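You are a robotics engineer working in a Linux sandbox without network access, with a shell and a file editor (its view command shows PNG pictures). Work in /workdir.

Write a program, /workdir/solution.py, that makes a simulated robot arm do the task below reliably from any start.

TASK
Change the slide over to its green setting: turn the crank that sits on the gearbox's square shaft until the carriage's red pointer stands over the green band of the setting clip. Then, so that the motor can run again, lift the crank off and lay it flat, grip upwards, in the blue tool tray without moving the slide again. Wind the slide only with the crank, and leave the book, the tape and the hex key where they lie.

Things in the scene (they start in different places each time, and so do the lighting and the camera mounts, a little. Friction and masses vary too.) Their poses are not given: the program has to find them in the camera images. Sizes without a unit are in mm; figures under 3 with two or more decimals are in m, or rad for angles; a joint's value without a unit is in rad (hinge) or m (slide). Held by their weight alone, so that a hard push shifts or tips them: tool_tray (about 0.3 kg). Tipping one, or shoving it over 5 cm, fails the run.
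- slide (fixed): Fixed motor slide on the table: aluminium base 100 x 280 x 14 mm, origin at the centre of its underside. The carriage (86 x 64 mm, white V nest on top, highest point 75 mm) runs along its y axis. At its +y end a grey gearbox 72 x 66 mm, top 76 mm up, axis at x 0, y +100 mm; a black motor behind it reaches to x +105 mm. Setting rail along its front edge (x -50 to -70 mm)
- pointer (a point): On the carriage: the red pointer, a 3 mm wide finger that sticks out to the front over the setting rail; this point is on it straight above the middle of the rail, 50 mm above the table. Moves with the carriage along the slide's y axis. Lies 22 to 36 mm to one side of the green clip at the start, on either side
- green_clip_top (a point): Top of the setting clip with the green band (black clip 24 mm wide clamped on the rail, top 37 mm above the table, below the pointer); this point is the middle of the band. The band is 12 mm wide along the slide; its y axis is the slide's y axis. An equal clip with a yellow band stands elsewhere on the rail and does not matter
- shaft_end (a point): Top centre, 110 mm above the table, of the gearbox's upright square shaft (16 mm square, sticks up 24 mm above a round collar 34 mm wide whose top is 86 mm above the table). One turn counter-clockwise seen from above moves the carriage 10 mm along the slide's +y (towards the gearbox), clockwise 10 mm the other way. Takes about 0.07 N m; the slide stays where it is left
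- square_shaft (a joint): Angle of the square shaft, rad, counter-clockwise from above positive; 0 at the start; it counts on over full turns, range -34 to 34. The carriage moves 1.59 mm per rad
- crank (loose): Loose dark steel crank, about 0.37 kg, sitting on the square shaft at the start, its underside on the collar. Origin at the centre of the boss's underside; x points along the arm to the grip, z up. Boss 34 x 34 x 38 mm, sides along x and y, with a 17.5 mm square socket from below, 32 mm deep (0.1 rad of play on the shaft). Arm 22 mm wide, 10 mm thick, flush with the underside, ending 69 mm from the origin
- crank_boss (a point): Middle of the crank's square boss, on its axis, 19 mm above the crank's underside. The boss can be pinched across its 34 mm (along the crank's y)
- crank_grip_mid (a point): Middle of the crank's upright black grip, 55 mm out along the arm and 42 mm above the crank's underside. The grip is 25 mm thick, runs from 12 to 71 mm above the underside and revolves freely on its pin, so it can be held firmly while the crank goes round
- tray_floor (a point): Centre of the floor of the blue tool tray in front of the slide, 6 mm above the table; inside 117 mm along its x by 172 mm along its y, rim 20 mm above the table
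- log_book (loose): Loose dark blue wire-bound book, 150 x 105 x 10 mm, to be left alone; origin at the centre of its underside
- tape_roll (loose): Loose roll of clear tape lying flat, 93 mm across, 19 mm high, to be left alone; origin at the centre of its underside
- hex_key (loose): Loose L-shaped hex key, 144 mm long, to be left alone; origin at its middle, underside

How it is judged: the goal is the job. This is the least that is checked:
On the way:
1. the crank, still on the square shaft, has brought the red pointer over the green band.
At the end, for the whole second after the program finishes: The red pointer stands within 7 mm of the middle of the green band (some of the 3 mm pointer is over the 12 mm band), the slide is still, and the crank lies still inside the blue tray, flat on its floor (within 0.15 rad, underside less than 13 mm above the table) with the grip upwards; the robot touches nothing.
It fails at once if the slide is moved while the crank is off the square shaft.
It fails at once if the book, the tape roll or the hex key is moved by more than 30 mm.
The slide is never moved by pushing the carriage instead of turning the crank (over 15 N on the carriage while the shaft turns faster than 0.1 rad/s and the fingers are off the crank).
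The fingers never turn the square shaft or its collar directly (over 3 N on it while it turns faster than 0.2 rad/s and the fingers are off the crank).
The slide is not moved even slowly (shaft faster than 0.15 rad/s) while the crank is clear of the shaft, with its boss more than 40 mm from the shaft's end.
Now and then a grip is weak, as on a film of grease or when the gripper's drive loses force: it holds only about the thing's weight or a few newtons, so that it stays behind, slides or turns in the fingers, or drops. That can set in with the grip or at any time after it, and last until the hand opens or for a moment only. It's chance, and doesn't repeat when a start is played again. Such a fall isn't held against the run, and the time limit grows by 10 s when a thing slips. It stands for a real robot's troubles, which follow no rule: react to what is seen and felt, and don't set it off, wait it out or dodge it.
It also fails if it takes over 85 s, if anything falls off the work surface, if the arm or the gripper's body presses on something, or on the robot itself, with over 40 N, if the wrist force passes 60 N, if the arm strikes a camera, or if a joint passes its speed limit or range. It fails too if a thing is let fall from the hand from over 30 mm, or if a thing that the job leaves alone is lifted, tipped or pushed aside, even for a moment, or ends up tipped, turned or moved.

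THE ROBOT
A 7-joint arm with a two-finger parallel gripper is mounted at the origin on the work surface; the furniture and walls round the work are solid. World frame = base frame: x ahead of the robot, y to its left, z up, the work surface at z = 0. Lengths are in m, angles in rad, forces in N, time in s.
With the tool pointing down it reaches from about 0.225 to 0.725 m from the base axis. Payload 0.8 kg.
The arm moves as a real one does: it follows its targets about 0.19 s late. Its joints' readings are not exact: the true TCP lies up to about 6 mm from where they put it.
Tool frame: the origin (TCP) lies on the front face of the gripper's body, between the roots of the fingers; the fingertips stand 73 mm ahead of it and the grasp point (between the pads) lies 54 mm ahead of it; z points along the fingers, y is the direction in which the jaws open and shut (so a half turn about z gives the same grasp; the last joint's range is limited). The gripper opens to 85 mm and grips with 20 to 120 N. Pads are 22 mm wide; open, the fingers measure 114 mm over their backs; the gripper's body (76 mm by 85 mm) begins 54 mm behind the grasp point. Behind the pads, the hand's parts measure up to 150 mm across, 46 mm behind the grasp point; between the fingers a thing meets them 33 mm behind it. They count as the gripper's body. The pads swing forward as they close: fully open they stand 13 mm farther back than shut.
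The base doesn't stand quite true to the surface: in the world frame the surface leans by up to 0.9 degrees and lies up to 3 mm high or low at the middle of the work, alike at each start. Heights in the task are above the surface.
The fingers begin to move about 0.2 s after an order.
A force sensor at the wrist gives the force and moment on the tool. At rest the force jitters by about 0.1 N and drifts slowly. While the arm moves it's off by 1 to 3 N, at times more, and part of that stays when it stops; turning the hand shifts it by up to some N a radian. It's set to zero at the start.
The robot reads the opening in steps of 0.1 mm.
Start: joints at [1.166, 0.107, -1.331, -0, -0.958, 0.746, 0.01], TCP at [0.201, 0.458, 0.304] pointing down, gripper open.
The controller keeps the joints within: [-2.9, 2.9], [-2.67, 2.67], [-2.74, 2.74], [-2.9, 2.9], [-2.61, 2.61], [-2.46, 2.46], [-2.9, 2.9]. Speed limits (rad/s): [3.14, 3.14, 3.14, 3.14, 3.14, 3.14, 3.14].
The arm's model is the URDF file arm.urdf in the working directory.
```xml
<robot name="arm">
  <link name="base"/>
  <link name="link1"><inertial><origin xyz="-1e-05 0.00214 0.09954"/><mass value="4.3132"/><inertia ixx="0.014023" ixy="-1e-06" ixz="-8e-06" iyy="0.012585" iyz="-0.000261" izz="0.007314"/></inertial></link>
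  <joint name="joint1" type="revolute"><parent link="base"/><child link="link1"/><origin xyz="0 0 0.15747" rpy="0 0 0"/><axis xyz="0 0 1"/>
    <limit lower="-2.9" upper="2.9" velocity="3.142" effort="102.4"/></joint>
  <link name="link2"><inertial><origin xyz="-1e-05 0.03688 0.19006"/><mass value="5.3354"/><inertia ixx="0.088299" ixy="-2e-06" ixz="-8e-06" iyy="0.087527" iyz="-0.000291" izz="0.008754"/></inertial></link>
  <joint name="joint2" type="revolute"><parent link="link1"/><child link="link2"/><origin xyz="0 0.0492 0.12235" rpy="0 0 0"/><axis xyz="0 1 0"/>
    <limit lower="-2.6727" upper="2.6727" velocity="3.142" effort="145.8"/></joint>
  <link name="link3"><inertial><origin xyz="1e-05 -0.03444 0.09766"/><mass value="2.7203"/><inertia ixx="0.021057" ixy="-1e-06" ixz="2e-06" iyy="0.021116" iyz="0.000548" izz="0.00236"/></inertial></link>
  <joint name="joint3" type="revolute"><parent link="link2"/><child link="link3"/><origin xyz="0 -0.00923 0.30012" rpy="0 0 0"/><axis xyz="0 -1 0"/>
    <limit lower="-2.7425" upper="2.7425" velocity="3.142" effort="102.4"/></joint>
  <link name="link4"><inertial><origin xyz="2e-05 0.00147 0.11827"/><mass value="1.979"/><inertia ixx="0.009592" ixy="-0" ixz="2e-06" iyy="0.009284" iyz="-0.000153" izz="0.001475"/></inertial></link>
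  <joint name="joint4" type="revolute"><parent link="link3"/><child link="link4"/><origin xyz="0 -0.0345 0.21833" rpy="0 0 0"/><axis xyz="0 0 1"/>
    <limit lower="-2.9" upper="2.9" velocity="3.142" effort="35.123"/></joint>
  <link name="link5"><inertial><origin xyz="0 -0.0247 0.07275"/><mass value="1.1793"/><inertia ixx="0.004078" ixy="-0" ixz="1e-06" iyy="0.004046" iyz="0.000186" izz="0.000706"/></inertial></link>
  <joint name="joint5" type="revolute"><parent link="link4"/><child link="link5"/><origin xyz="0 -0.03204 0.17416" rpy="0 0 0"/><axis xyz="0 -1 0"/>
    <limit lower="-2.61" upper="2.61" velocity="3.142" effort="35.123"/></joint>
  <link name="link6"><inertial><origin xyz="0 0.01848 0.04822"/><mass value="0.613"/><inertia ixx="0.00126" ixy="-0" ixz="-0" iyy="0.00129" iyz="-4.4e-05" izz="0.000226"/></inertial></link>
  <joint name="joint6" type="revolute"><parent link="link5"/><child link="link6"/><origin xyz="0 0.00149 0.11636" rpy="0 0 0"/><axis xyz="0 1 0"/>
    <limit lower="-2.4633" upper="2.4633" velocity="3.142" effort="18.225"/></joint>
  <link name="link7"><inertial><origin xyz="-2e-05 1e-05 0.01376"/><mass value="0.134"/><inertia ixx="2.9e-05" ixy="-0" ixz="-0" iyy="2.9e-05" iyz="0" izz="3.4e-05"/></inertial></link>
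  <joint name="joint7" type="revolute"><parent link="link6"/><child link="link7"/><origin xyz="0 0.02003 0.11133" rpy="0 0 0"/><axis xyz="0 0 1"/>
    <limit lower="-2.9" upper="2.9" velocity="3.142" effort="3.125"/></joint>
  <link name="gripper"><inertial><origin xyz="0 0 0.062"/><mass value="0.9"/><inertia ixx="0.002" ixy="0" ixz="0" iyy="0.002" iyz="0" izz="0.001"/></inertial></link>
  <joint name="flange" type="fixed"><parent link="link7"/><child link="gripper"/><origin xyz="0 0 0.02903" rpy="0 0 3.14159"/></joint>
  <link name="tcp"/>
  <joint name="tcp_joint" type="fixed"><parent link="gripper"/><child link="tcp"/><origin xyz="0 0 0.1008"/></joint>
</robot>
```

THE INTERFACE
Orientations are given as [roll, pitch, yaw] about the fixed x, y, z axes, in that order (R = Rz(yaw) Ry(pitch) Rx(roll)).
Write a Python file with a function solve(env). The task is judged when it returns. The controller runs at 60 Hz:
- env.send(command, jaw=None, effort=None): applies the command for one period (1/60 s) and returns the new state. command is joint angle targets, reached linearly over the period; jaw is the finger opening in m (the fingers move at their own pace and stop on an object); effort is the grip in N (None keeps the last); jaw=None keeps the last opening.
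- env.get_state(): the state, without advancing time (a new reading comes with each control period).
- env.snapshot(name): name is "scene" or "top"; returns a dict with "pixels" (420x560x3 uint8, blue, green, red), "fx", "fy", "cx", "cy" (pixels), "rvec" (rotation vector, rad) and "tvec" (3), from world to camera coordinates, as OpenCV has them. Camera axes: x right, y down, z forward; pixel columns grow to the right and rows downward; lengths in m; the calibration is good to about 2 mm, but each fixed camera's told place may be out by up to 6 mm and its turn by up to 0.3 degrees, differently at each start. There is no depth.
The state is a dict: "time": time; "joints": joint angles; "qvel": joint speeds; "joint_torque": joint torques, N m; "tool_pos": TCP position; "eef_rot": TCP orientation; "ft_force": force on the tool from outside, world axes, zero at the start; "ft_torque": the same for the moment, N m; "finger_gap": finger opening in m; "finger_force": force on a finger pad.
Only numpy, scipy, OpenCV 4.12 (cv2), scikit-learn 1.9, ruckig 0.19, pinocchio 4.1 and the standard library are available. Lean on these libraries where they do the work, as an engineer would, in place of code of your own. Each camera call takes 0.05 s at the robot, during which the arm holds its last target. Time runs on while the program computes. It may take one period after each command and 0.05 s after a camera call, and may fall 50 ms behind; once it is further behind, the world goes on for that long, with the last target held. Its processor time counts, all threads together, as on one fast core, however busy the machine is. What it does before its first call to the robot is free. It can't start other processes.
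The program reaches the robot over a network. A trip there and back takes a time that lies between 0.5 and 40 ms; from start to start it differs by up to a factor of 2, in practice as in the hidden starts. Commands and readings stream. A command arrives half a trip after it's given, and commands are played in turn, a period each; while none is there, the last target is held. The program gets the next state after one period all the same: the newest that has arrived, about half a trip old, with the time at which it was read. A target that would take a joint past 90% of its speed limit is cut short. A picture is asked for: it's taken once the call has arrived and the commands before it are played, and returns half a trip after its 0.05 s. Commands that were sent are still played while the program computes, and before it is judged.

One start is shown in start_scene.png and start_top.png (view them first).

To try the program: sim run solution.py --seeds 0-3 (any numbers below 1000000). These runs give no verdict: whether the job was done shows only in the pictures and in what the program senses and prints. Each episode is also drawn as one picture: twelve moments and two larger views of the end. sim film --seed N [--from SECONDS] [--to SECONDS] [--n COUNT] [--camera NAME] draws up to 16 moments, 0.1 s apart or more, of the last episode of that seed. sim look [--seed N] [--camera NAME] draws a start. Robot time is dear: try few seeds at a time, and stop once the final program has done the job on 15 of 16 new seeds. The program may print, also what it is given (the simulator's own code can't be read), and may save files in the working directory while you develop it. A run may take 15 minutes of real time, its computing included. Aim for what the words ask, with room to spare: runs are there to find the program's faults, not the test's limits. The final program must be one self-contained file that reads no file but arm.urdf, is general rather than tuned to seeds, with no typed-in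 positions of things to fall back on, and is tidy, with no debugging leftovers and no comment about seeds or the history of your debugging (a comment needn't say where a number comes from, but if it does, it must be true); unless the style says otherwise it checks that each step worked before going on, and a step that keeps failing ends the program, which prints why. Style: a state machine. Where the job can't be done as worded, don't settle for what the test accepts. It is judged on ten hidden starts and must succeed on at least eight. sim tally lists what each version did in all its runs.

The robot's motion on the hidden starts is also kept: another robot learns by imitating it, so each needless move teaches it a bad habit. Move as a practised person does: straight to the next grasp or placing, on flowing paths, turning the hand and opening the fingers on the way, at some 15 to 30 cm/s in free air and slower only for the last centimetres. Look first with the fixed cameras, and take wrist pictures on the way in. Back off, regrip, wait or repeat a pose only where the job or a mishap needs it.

View /workdir/start_scene.png

View /workdir/start_top.png

```bash
cd /workdir; ls -la; sim --help; sim run --help; sim look --help; sim film --help; nproc; python --version
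```

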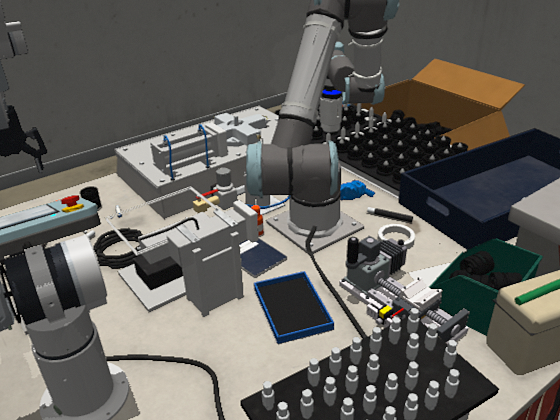

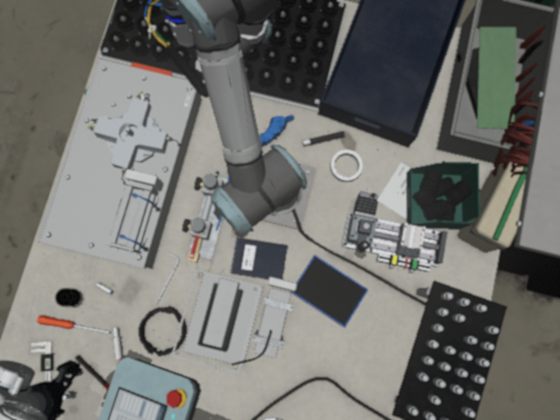

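```text
total 704
drwxr-xr-x  3 agent agent   4096 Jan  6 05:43 .
drwxr-xr-x 23 root  root    4096 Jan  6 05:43 ..
-rw-r--r--  1 agent agent   3471 Jan  1  1970 arm.urdf
drwxr-xr-x  2 agent agent   4096 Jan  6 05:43 pics
-rw-r--r--  1 agent agent 389422 Jan  1  1970 start_scene.png
-rw-r--r--  1 agent agent 311061 Jan  1  1970 start_top.png
usage: sim [-h] {run,look,film,tally} ...

positional arguments:
  {run,look,film,tally}

options:
  -h, --help            show this help message and exit
usage: sim run [-h] [--seeds SEEDS] [--film] program

positional arguments:
  program

options:
  -h, --help     show this help message and exit
  --seeds SEEDS
  --film
usage: sim look [-h] [--seed SEED] [--camera CAMERA]

options:
  -h, --help       show this help message and exit
  --seed SEED
  --camera CAMERA
usage: sim film [-h] [--seed SEED] [--from START] [--to STOP] [--n N]
                [--camera CAMERA]

options:
  -h, --help       show this help message and exit
  --seed SEED
  --from START
  --to STOP
  --n N
  --camera CAMERA
4
Python 3.13.15
```

```bash
cd /workdir; ls pics; sim look --seed 1; sim look --seed 1 --camera top; sim tally; ls -la pics; python -c "
import cv2
for n,b in (('scene',(320,210,480,350)),('top',(280,170,460,330))):
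    a=cv2.imread(f'start_{n}.png'); print(a.shape)
    cv2.imwrite(f'/tmp/z_{n}.png',cv2.resize(a[b[1]:b[3],b[0]:b[2]],None,fx=6,fy=6,interpolation=cv2.INTER_CUBIC))
"
```

View /tmp/z_scene.png

View /tmp/z_top.png

```text
picture: /workdir/pics/look_1.png
picture: /workdir/pics/look_2.png
no runs yet
total 688
drwxr-xr-x 2 agent agent   4096 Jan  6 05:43 .
drwxr-xr-x 3 agent agent   4096 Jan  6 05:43 ..
-rw-r--r-- 1 agent agent 378417 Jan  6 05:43 look_1.png
-rw-r--r-- 1 agent agent 313371 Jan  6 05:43 look_2.png
(420, 560, 3)
(420, 560, 3)
```

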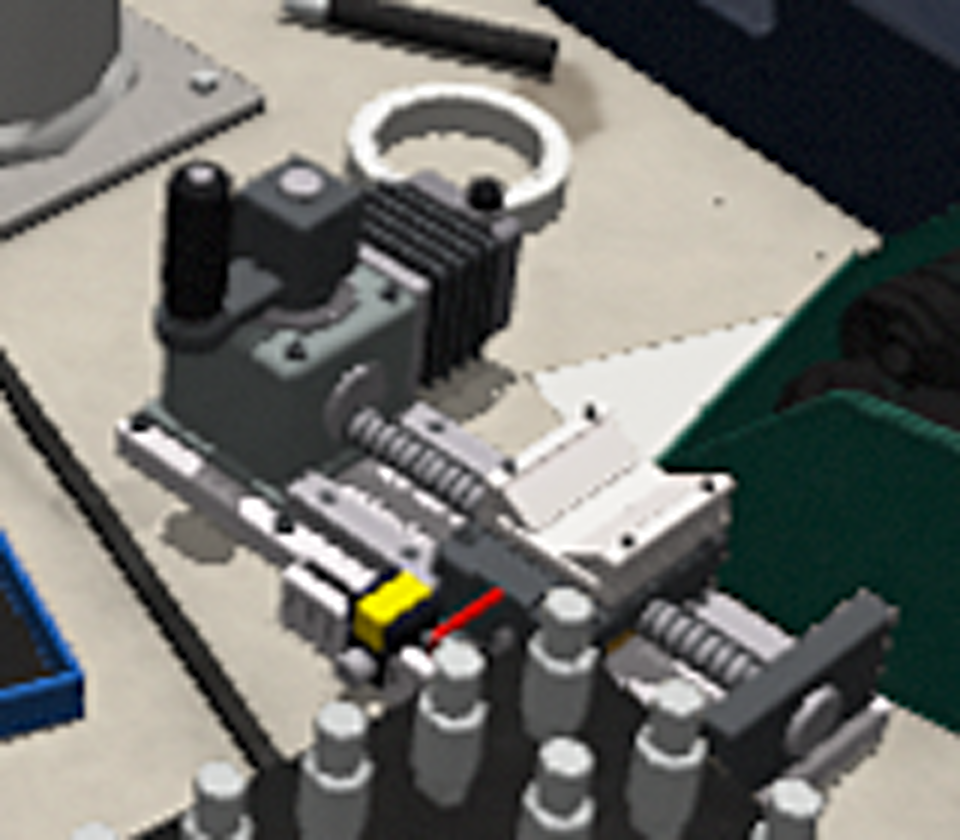

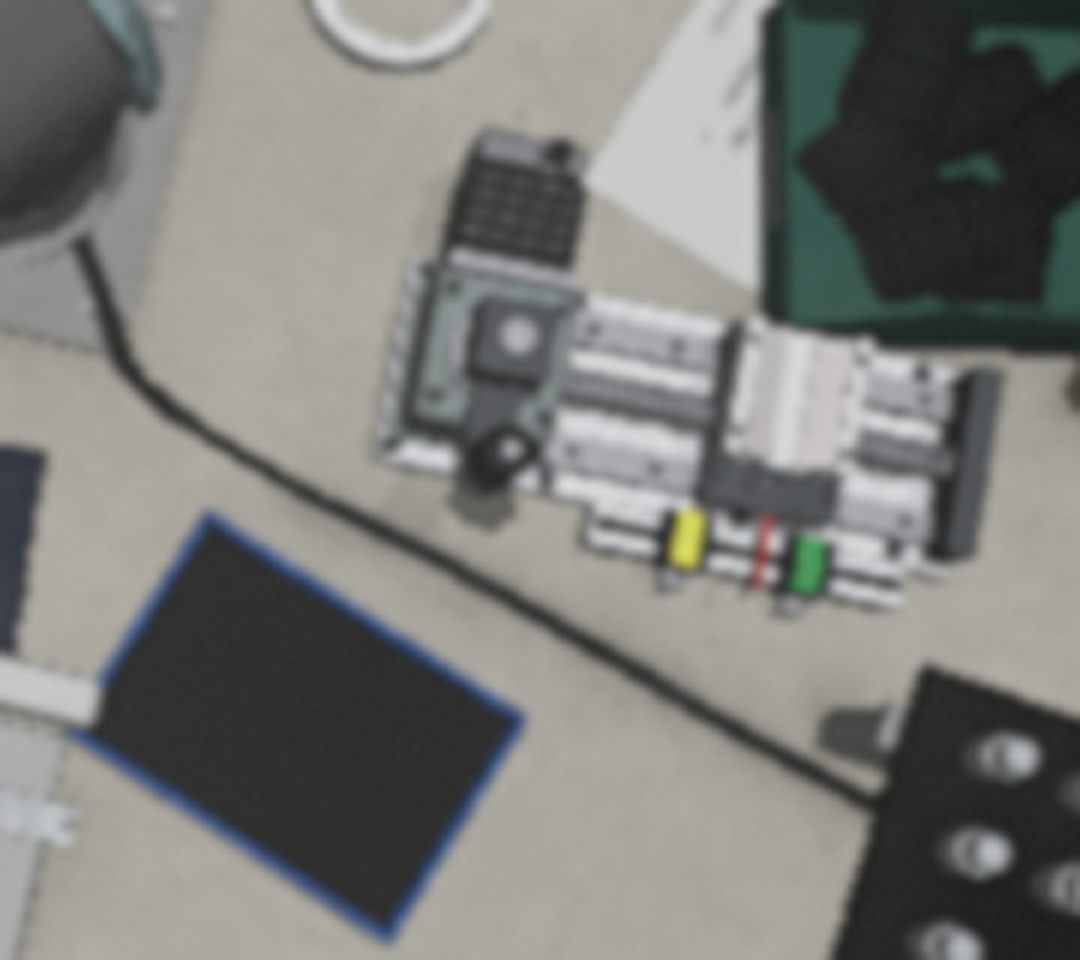

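```bash
cd /workdir; mkdir -p data; cat > cap.py <<'E'
import pickle,os,numpy as np
def solve(env):
    s=env.get_state()
    d={'state':s,'top':[env.snapshot('top') for _ in range(2)],'scene':[env.snapshot('scene') for _ in range(2)]}
    n=len(os.listdir('data'))
    import time
    pickle.dump(d,open(f'data/c{n:03d}.pkl','wb'))
    print(n, s if n==0 else '', env.get_state()['time'])
    for c in ('top','scene'):
        print({k:np.round(v,4).tolist() for k,v in d[c][0].items() if k!='pixels'})
E
time sim run cap.py --seeds 0-11; ls data pics
```

```text
seed 0: ran (1.51 s)
  peaks (forces smoothed over 0.04 s; joint_speed as a share of its limit): {'wrist_N': 0.63, 'joint_speed': 0.01}
  printed:
    1  0.2083
    {'fx': 490.1647, 'fy': 490.1647, 'cx': 285.7853, 'cy': 222.2874, 'rvec': [2.149, -2.1441, 0.145], 'tvec': [-0.0191, 0.6099, 1.3278]}
    {'fx': 536.843, 'fy': 536.843, 'cx': 282.8693, 'cy': 213.77, 'rvec': [1.9442, -1.0155, 0.4979], 'tvec': [-0.3746, 0.3327, 0.981]}
seed 1: ran (1.52 s)
  peaks (forces smoothed over 0.04 s; joint_speed as a share of its limit): {'wrist_N': 0.63, 'joint_speed': 0.01}
  printed:
    0 {'time': 0.0, 'joints': array([ 1.16618145e+00,  1.15878363e-01, -1.34220318e+00,  1.20597674e-03,
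           -9.60814833e-01,  7.45982243e-01,  1.00981180e-02]), 'qvel': array([ 0.00181649, -0.02005896,  0.02249893,  0.00039487,  0.00885977,
           -0.00170564,  0.00078129]), 'joint_torque': array([-3.18716016e-01, -2.55730052e+01,  2.13433264e+01, -7.77309642e-01,
            1.71153455e+00,  1.40675039e-01,  4.79785606e-03]), 'tool_pos': array([0.1995478 , 0.45416385, 0.29369318]), 'eef_rot': array([-3.14062925,  0.02329679,  1.15624415]), 'ft_force': array([0., 0., 0.]), 'ft_torque': array([ 0.00238119, -0.00544806,  0.00161186]), 'finger_force': 0.0, 'finger_gap': 0.085358} 0.2167
    {'fx': 490.1647, 'fy': 490.1647, 'cx': 285.7853, 'cy': 222.2874, 'rvec': [2.1404, -2.1821, 0.1233], 'tvec': [-0.024, 0.5769, 1.3378]}
    {'fx': 536.843, 'fy': 536.843, 'cx': 282.8693, 'cy': 213.77, 'rvec': [1.9553, -0.9906, 0.5186], 'tvec': [-0.3818, 0.3426, 0.9593]}
seed 2: ran (1.51 s)
  peaks (forces smoothed over 0.04 s; joint_speed as a share of its limit): {'wrist_N': 0.63, 'joint_speed': 0.01}
  printed:
    2  0.2083
    {'fx': 490.1647, 'fy': 490.1647, 'cx': 285.7853, 'cy': 222.2874, 'rvec': [2.113, -2.1779, 0.1332], 'tvec': [-0.0118, 0.5949, 1.3565]}
    {'fx': 536.843, 'fy': 536.843, 'cx': 282.8693, 'cy': 213.77, 'rvec': [1.9662, -0.9882, 0.5198], 'tvec': [-0.3871, 0.3222, 0.9883]}
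seed 3: ran (1.51 s)
  peaks (forces smoothed over 0.04 s; joint_speed as a share of its limit): {'wrist_N': 0.63, 'joint_speed': 0.01}
  printed:
    3  0.2083
    {'fx': 490.1647, 'fy': 490.1647, 'cx': 285.7853, 'cy': 222.2874, 'rvec': [2.139, -2.1674, 0.121], 'tvec': [-0.0225, 0.5911, 1.3572]}
    {'fx': 536.843, 'fy': 536.843, 'cx': 282.8693, 'cy': 213.77, 'rvec': [1.9812, -0.9465, 0.5274], 'tvec': [-0.3819, 0.3268, 0.9813]}
seed 4: ran (1.51 s)
  peaks (forces smoothed over 0.04 s; joint_speed as a share of its limit): {'wrist_N': 0.63, 'joint_speed': 0.01}
  printed:
    4  0.2083
    {'fx': 490.1647, 'fy': 490.1647, 'cx': 285.7853, 'cy': 222.2874, 'rvec': [2.1122, -2.1827, 0.1523], 'tvec': [-0.02, 0.6141, 1.3183]}
    {'fx': 536.843, 'fy': 536.843, 'cx': 282.8693, 'cy': 213.77, 'rvec': [1.9808, -1.0018, 0.5173], 'tvec': [-0.3839, 0.3326, 0.9789]}
seed 5: ran (1.52 s)
  peaks (forces smoothed over 0.04 s; joint_speed as a share of its limit): {'wrist_N': 0.63, 'joint_speed': 0.01}
  printed:
    5  0.2167
    {'fx': 490.1647, 'fy': 490.1647, 'cx': 285.7853, 'cy': 222.2874, 'rvec': [2.1212, -2.1644, 0.1537], 'tvec': [-0.0214, 0.6006, 1.3486]}
    {'fx': 536.843, 'fy': 536.843, 'cx': 282.8693, 'cy': 213.77, 'rvec': [1.9321, -1.0027, 0.5256], 'tvec': [-0.3721, 0.3608, 0.9513]}
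seed 6: ran (1.51 s)
  peaks (forces smoothed over 0.04 s; joint_speed as a share of its limit): {'wrist_N': 0.63, 'joint_speed': 0.01}
  printed:
    6  0.2083
    {'fx': 490.1647, 'fy': 490.1647, 'cx': 285.7853, 'cy': 222.2874, 'rvec': [2.1727, -2.1232, 0.1316], 'tvec': [-0.0532, 0.5865, 1.3576]}
    {'fx': 536.843, 'fy': 536.843, 'cx': 282.8693, 'cy': 213.77, 'rvec': [1.9525, -1.012, 0.5079], 'tvec': [-0.3711, 0.3636, 0.9679]}
seed 7: ran (1.51 s)
  peaks (forces smoothed over 0.04 s; joint_speed as a share of its limit): {'wrist_N': 0.63, 'joint_speed': 0.01}
  printed:
    7  0.2083
    {'fx': 490.1647, 'fy': 490.1647, 'cx': 285.7853, 'cy': 222.2874, 'rvec': [2.1515, -2.1824, 0.1544], 'tvec': [-0.0458, 0.5877, 1.3293]}
    {'fx': 536.843, 'fy': 536.843, 'cx': 282.8693, 'cy': 213.77, 'rvec': [1.922, -1.0128, 0.5322], 'tvec': [-0.3826, 0.3499, 0.9688]}
seed 8: ran (1.51 s)
  peaks (forces smoothed over 0.04 s; joint_speed as a share of its limit): {'wrist_N': 0.63, 'joint_speed': 0.01}
  printed:
    8  0.2083
    {'fx': 490.1647, 'fy': 490.1647, 'cx': 285.7853, 'cy': 222.2874, 'rvec': [2.1147, -2.1755, 0.1687], 'tvec': [-0.0244, 0.6036, 1.3382]}
    {'fx': 536.843, 'fy': 536.843, 'cx': 282.8693, 'cy': 213.77, 'rvec': [1.9531, -0.9923, 0.5524], 'tvec': [-0.3898, 0.3473, 0.9775]}
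seed 9: ran (1.51 s)
  peaks (forces smoothed over 0.04 s; joint_speed as a share of its limit): {'wrist_N': 0.63, 'joint_speed': 0.01}
  printed:
    10  0.2083
    {'fx': 490.1647, 'fy': 490.1647, 'cx': 285.7853, 'cy': 222.2874, 'rvec': [2.143, -2.1248, 0.1403], 'tvec': [-0.0191, 0.6016, 1.3447]}
    {'fx': 536.843, 'fy': 536.843, 'cx': 282.8693, 'cy': 213.77, 'rvec': [1.9435, -1.0131, 0.5309], 'tvec': [-0.372, 0.3442, 0.9568]}
seed 10: ran (1.52 s)
  peaks (forces smoothed over 0.04 s; joint_speed as a share of its limit): {'wrist_N': 0.63, 'joint_speed': 0.01}
  printed:
    9  0.2167
    {'fx': 490.1647, 'fy': 490.1647, 'cx': 285.7853, 'cy': 222.2874, 'rvec': [2.1237, -2.186, 0.1494], 'tvec': [-0.0341, 0.5946, 1.3586]}
    {'fx': 536.843, 'fy': 536.843, 'cx': 282.8693, 'cy': 213.77, 'rvec': [1.9598, -0.9807, 0.5525], 'tvec': [-0.3875, 0.3262, 0.9662]}
seed 11: ran (1.52 s)
  peaks (forces smoothed over 0.04 s; joint_speed as a share of its limit): {'wrist_N': 0.63, 'joint_speed': 0.01}
  printed:
    11  0.2167
    {'fx': 490.1647, 'fy': 490.1647, 'cx': 285.7853, 'cy': 222.2874, 'rvec': [2.1462, -2.1261, 0.1609], 'tvec': [-0.0336, 0.6092, 1.3143]}
    {'fx': 536.843, 'fy': 536.843, 'cx': 282.8693, 'cy': 213.77, 'rvec': [1.9797, -0.9711, 0.5277], 'tvec': [-0.368, 0.3273, 0.9898]}
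12 run
data:
c000.pkl
c001.pkl
c002.pkl
c003.pkl
c004.pkl
c005.pkl
c006.pkl
c007.pkl
c008.pkl
c009.pkl
c010.pkl
c011.pkl

pics:
look_1.png
look_2.png

real	0m21.159s
user	0m0.023s
sys	0m0.007s
```

```bash
cd /workdir; cat > /tmp/m.py <<'E'
import pickle,glob,cv2,numpy as np
D=[pickle.load(open(f,'rb')) for f in sorted(glob.glob('data/c*.pkl'))]
for c,b in (('top',(260,150,480,350)),('scene',(240,190,490,370))):
    t=[cv2.resize(d[c][0]['pixels'][b[1]:b[3],b[0]:b[2]],None,fx=2,fy=2,interpolation=cv2.INTER_CUBIC) for d in D]
    cv2.imwrite(f'/tmp/m_{c}.png',np.vstack([np.hstack(t[i:i+4]) for i in (0,4,8)]))
    print(c,(D[0][c][0]['pixels'].astype(float)-D[0][c][1]['pixels']).std())
    s=D[0][c][0];R=cv2.Rodrigues(np.array(s['rvec']))[0];print(-R.T@s['tvec'],R)
E
python /tmp/m.py
```

View /tmp/m_top.png

View /tmp/m_scene.png

```text
top 1.1466173392739203
[ 0.41849815 -0.03547006  1.39520599] [[-1.91609900e-02 -9.99813296e-01 -2.49591402e-03]
 [-9.93170788e-01  1.93209193e-02 -1.15058624e-01]
 [ 1.15085366e-01  2.74231746e-04 -9.93355567e-01]]
scene 1.7132348075001422
[-0.25973634 -0.68633555  0.80302547] [[ 0.59832879 -0.8010964  -0.01572308]
 [-0.44354051 -0.31480488 -0.8391482 ]
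 [ 0.6672889   0.50906036 -0.54367553]]
```

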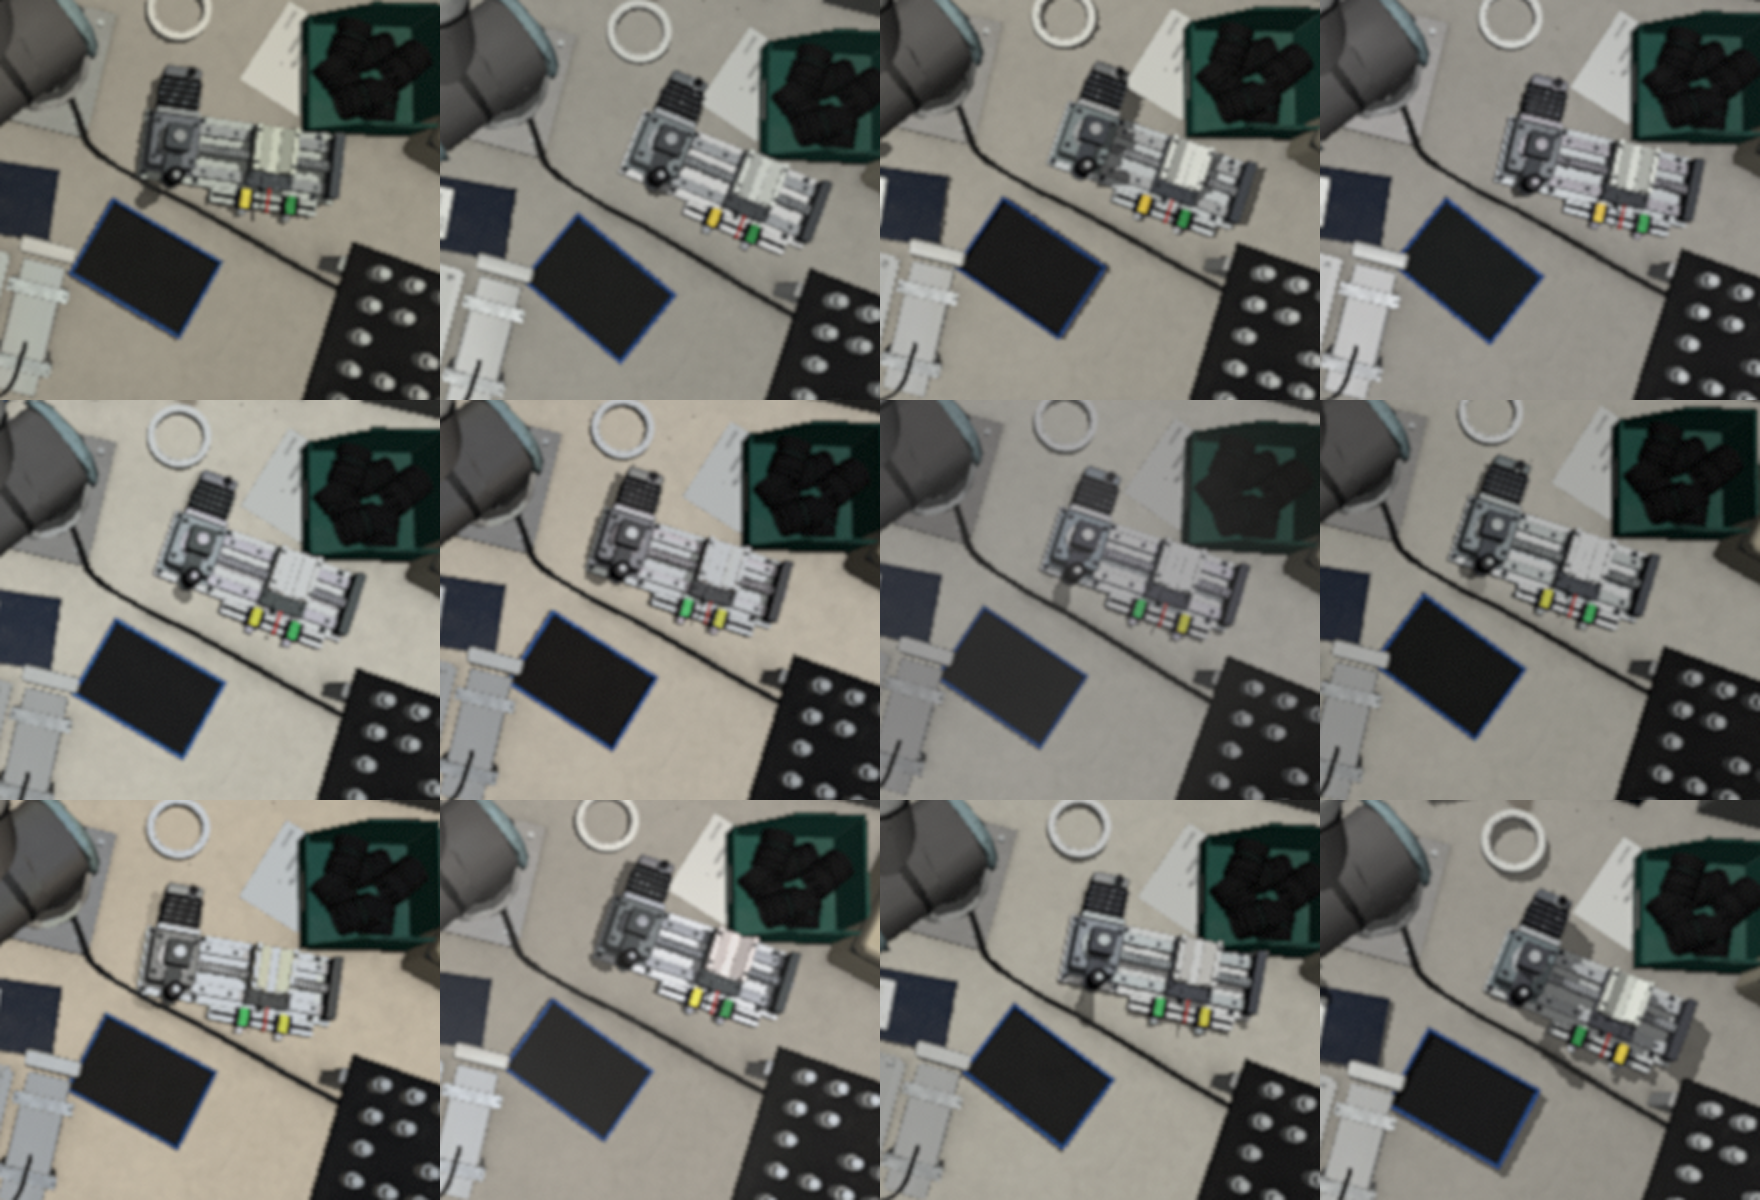

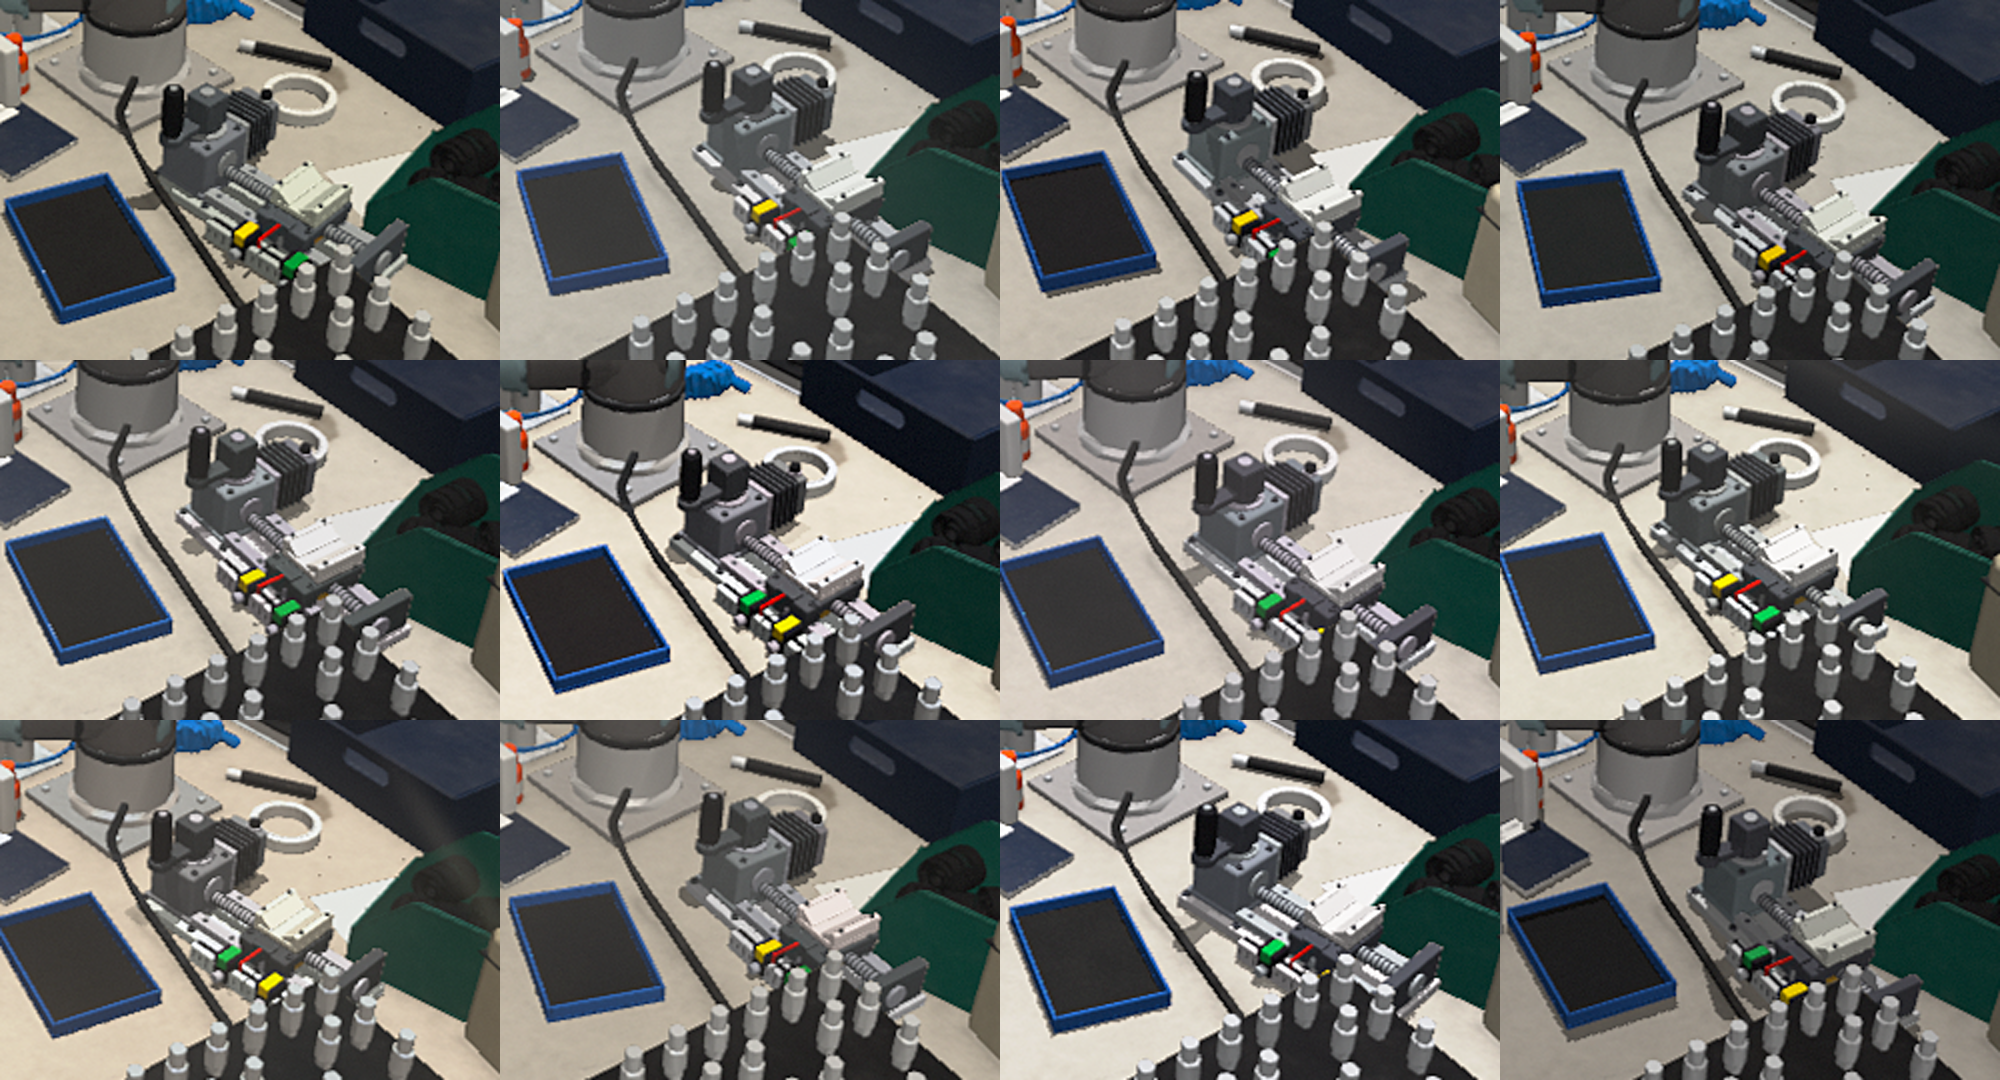

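```bash
cd /workdir; cat > /tmp/m.py <<'E'
import pickle,glob,cv2,numpy as np
d=pickle.load(open('data/c001.pkl','rb'))
for c in ('top','scene'):
    s=d[c][0];a=cv2.resize(s['pixels'],None,fx=3,fy=3,interpolation=cv2.INTER_CUBIC)
    K=np.array([[s['fx'],0,s['cx']],[0,s['fy'],s['cy']],[0,0,1]])
    for x in np.arange(0,1.01,.1):
        for y in np.arange(-.6,.61,.1):
            p=cv2.projectPoints(np.array([[x,y,0.]]),np.array(s['rvec']),np.array(s['tvec']),K,None)[0].ravel()*3+1
            cv2.circle(a,tuple(p.astype(int)),3,(0,0,255),-1);cv2.putText(a,f'{x:.1f},{y:.1f}',tuple(p.astype(int)),0,.4,(0,255,255))
    cv2.imwrite(f'/tmp/g_{c}.png',a)
E
python /tmp/m.py
```

View /tmp/g_top.png

View /tmp/g_scene.png

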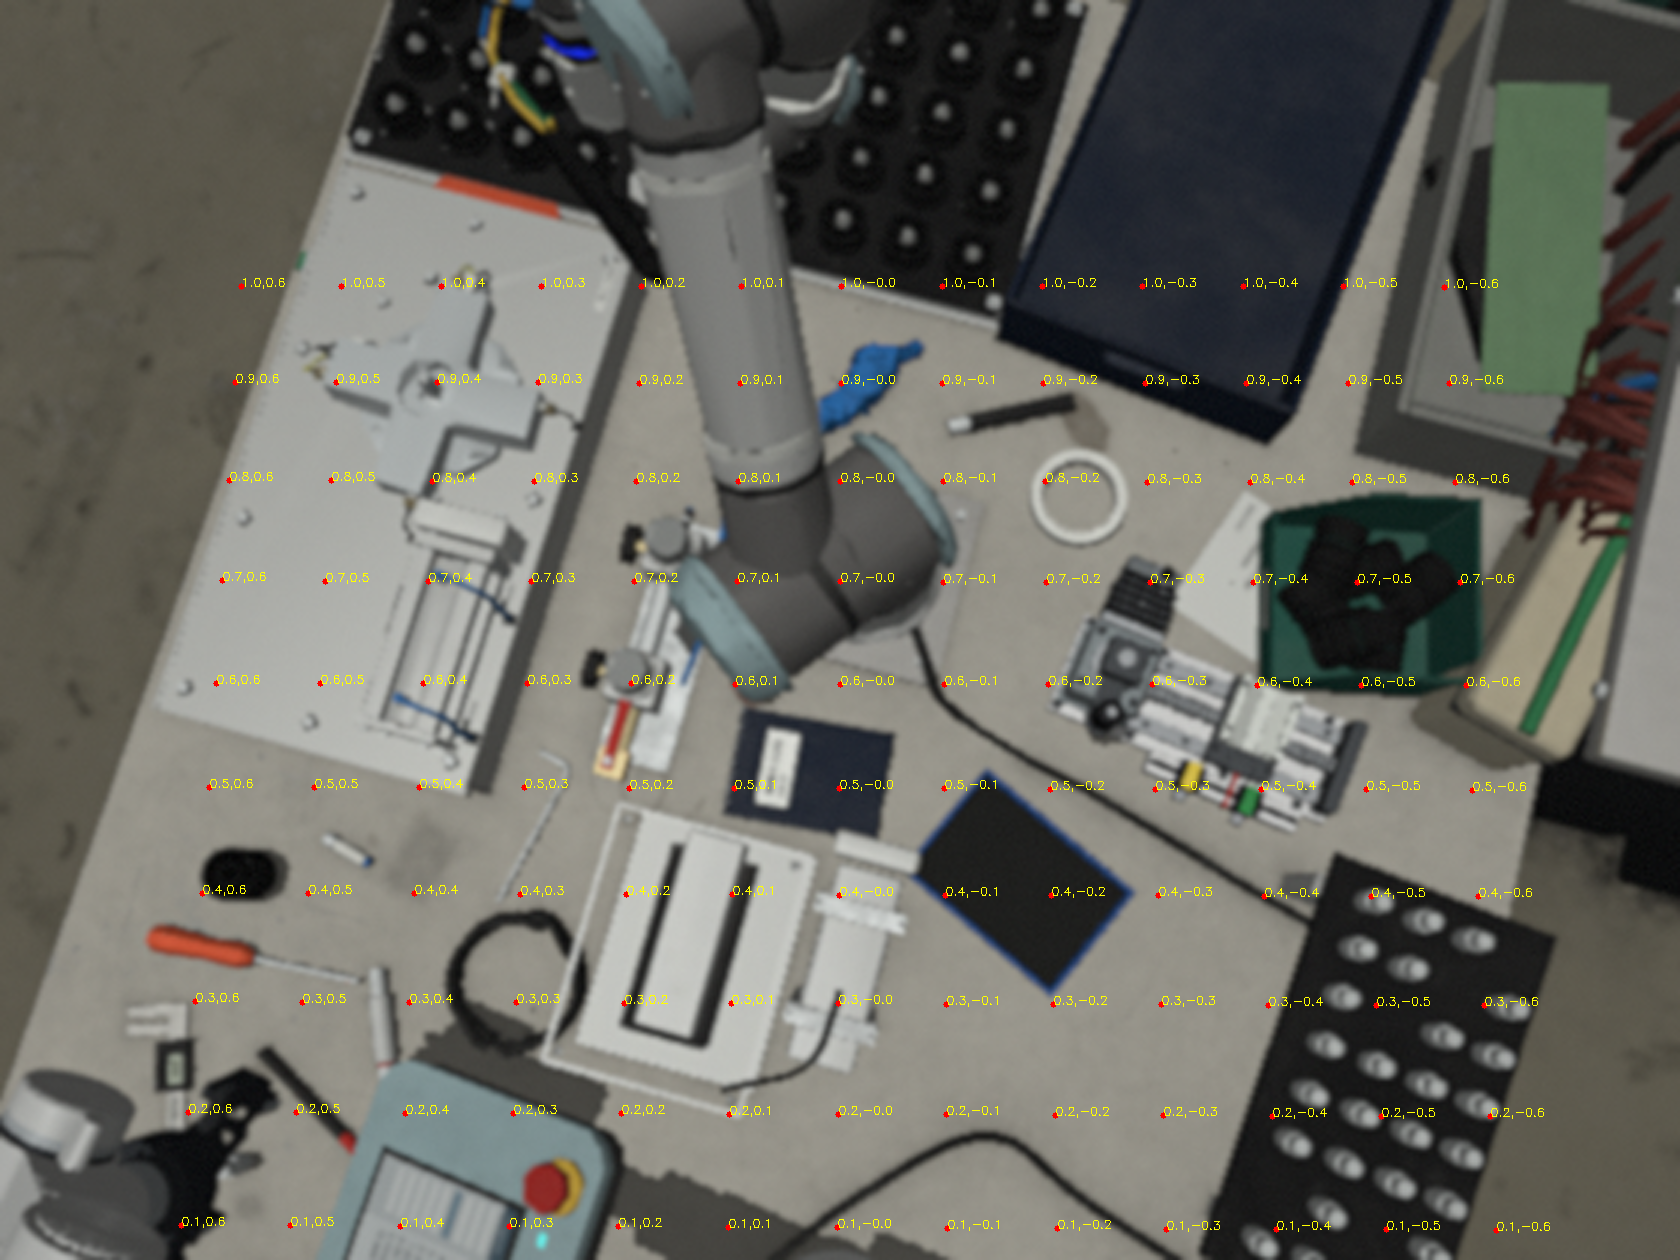

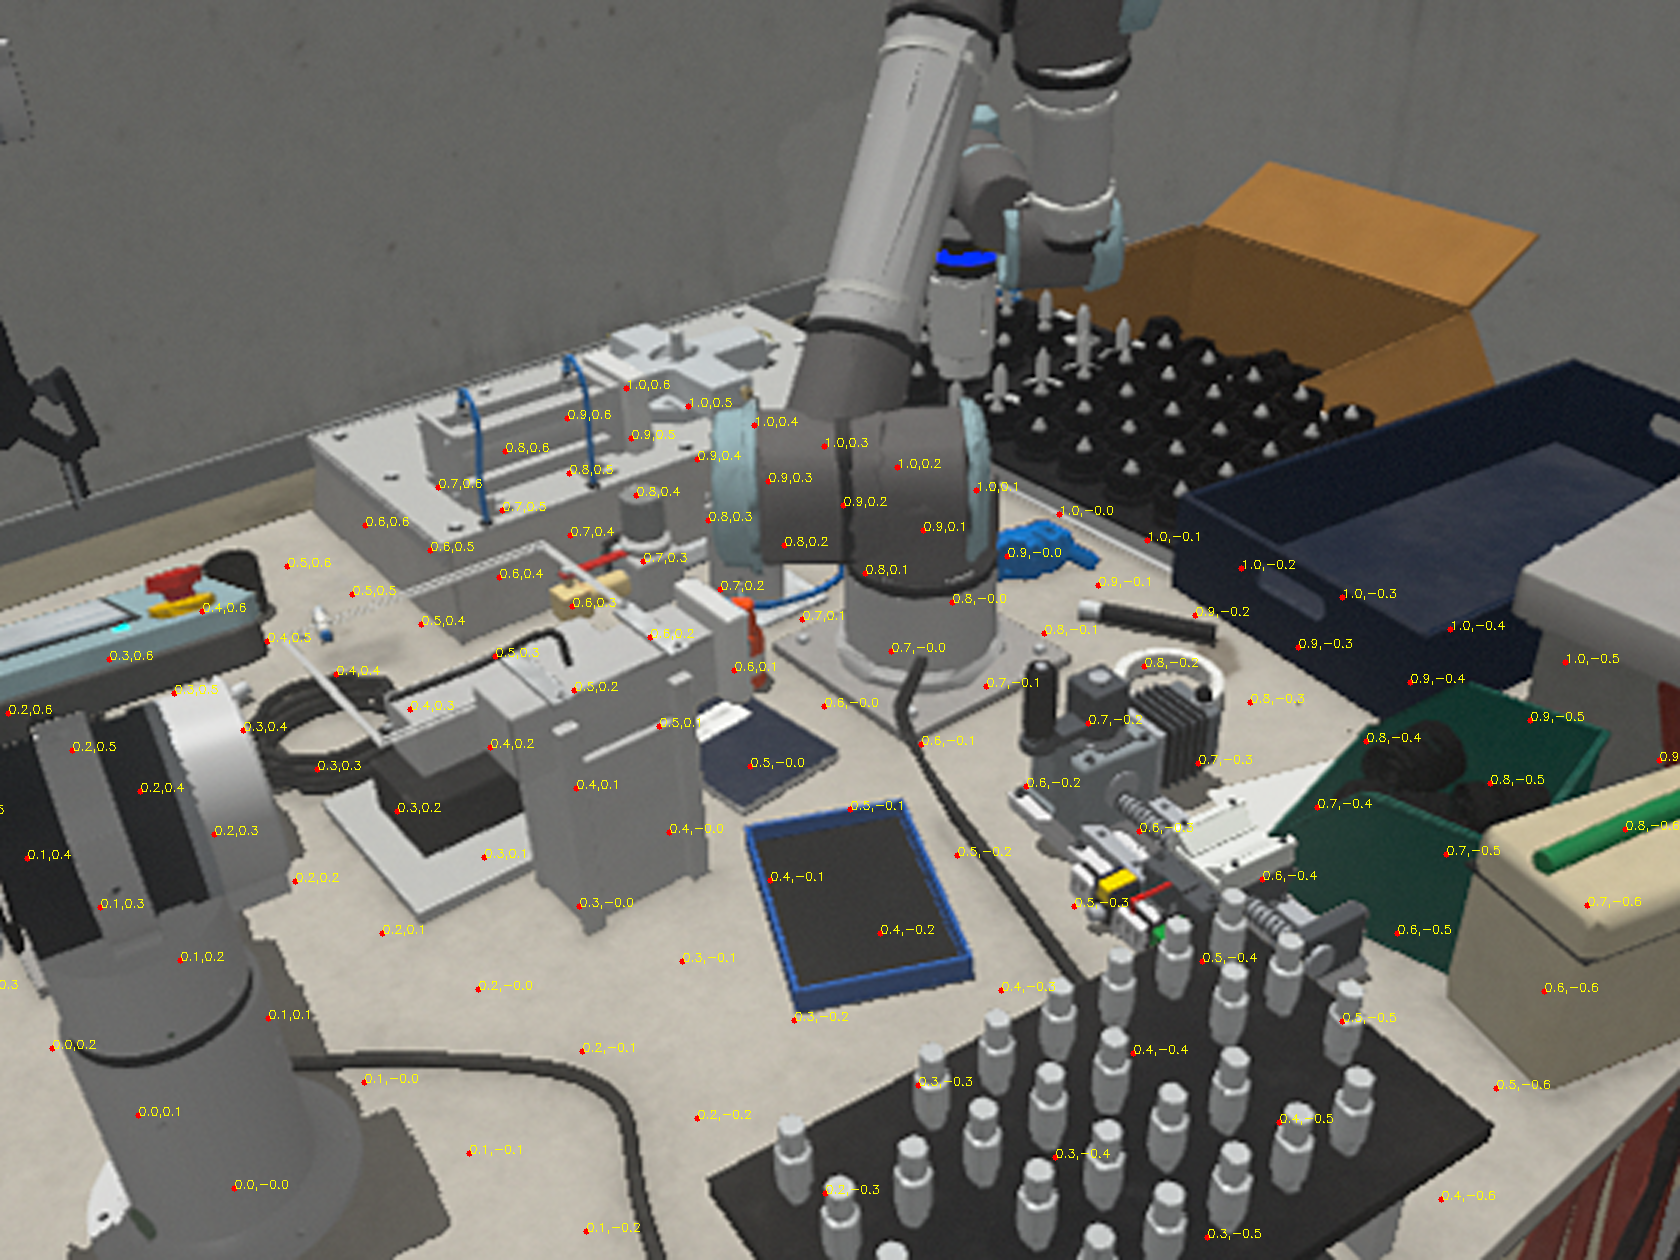

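```bash
cd /workdir; cat > /tmp/m.py <<'E'
import pickle,glob,cv2,numpy as np,pinocchio as pin
d=pickle.load(open('data/c001.pkl','rb'))
def P(s):
    K=np.array([[s['fx'],0,s['cx']],[0,s['fy'],s['cy']],[0,0,1]]);return K@np.c_[cv2.Rodrigues(np.array(s['rvec']))[0],s['tvec']]
def tri(a,b):
    X=cv2.triangulatePoints(P(d['top'][0]),P(d['scene'][0]),(np.array(a,float)-1)/3,(np.array(b,float)-1)/3).ravel();return (X[:3]/X[3]).round(3)
print('fixture',tri((918,852),(748,615)),tri((840,832),(695,580)),'frame',tri((545,1055),(280,640)),tri((622,803),(542,545)),'cable',tri((835,1020),(550,632)))
print('boss',tri((1127,657),(1100,677)),'grip',tri((1111,714),(1041,665)),'pin',tri((1380,900),(1178,925)),'knob',tri((1165,572),(1204,690)))
m=pin.buildModelFromUrdf('arm.urdf');D=m.createData();f=m.getFrameId('tcp')
q0=np.array([1.166,0.107,-1.331,0,-0.958,0.746,0.01])
pin.framesForwardKinematics(m,D,q0);print(D.oMf[f])
for r in (.45,.55,.6,.66,.72,.75,.78):
  for z in (.09,.2,.3):
    q=q0.copy();T=pin.SE3(pin.rpy.rpyToMatrix(np.pi,0,0),np.array([r,0,z]));q[0]=0
    for i in range(200):
        pin.framesForwardKinematics(m,D,q);e=np.r_[T.translation-D.oMf[f].translation,pin.log3(T.rotation@D.oMf[f].rotation.T)]
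        J=pin.computeFrameJacobian(m,D,q,f,pin.LOCAL_WORLD_ALIGNED);Ji=np.linalg.pinv(J)
        q+=.3*(Ji@e+.2*(np.eye(7)-Ji@J)@(q0-q))
    print(r,z,q.round(2),np.abs(e).max().round(4),np.linalg.svd(J)[1][-1].round(3))
E
python /tmp/m.py
```

```text
fixture [ 0.437 -0.067  0.202] [ 0.453 -0.004  0.203] frame [0.269 0.24  0.166] [0.477 0.181 0.164] cable [ 0.31  -0.004  0.236]
boss [ 0.609 -0.255  0.12 ] grip [ 0.556 -0.234  0.154] pin [ 0.388 -0.442  0.149] knob [ 0.695 -0.3    0.075]
  R =
    0.403001     0.915199 -0.000160426
    0.915199    -0.403001 -0.000374426
-0.000407326  4.07232e-06           -1
  p = 0.201529 0.457536 0.303544

0.45 0.09 [ 0.01  0.13 -1.8  -0.   -0.82  0.39  0.01] 0.0 0.215
0.45 0.2 [ 0.01  0.   -1.67 -0.   -0.94  0.53  0.01] 0.0 0.214
0.45 0.3 [ 0.01 -0.04 -1.48 -0.   -1.02  0.69  0.01] 0.0 0.206
0.55 0.09 [ 0.01  0.41 -1.47 -0.   -0.75  0.5   0.01] 0.0 0.201
0.55 0.2 [ 0.01  0.3  -1.35 -0.   -0.84  0.65  0.01] 0.0 0.194
0.55 0.3 [ 0.01  0.26 -1.18 -0.   -0.9   0.81  0.01] 0.0 0.18
0.6 0.09 [ 0.01  0.56 -1.29 -0.   -0.72  0.58  0.01] 0.0 0.186
0.6 0.2 [ 0.01  0.45 -1.17 -0.   -0.79  0.73  0.01] 0.0 0.177
0.6 0.3 [ 0.01  0.42 -1.   -0.   -0.83  0.9   0.01] 0.0 0.161
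0.66 0.09 [ 0.01  0.74 -1.05 -0.   -0.66  0.7   0.01] 0.0 0.161
0.66 0.2 [ 0.01  0.64 -0.93 -0.   -0.71  0.85  0.01] 0.0 0.151
0.66 0.3 [ 0.01  0.62 -0.76 -0.   -0.72  1.05  0.01] 0.0 0.132
0.72 0.09 [ 0.01  0.94 -0.76 -0.   -0.57  0.87  0.01] 0.0 0.127
0.72 0.2 [ 0.01  0.86 -0.65 -0.   -0.59  1.04  0.01] 0.0 0.114
0.72 0.3 [ 0.01  0.86 -0.46 -0.   -0.53  1.29  0.01] 0.0 0.088
0.75 0.09 [ 0.01  1.06 -0.59 -0.   -0.5   0.99  0.01] 0.0 0.104
0.75 0.2 [ 0.01  1.   -0.47 -0.   -0.49  1.19  0.01] 0.0 0.088
0.75 0.3 [ 0.01  1.03 -0.24 -0.   -0.34  1.52  0.01] 0.0 0.051
0.78 0.09 [ 0.01  1.21 -0.38 -0.   -0.38  1.17  0.01] 0.0 0.072
0.78 0.2 [ 0.01  1.18 -0.23 -0.   -0.3   1.43  0.01] 0.0 0.048
0.78 0.3 [0.01 1.46 0.24 0.   0.42 2.34 0.01] 0.0131 0.005
```

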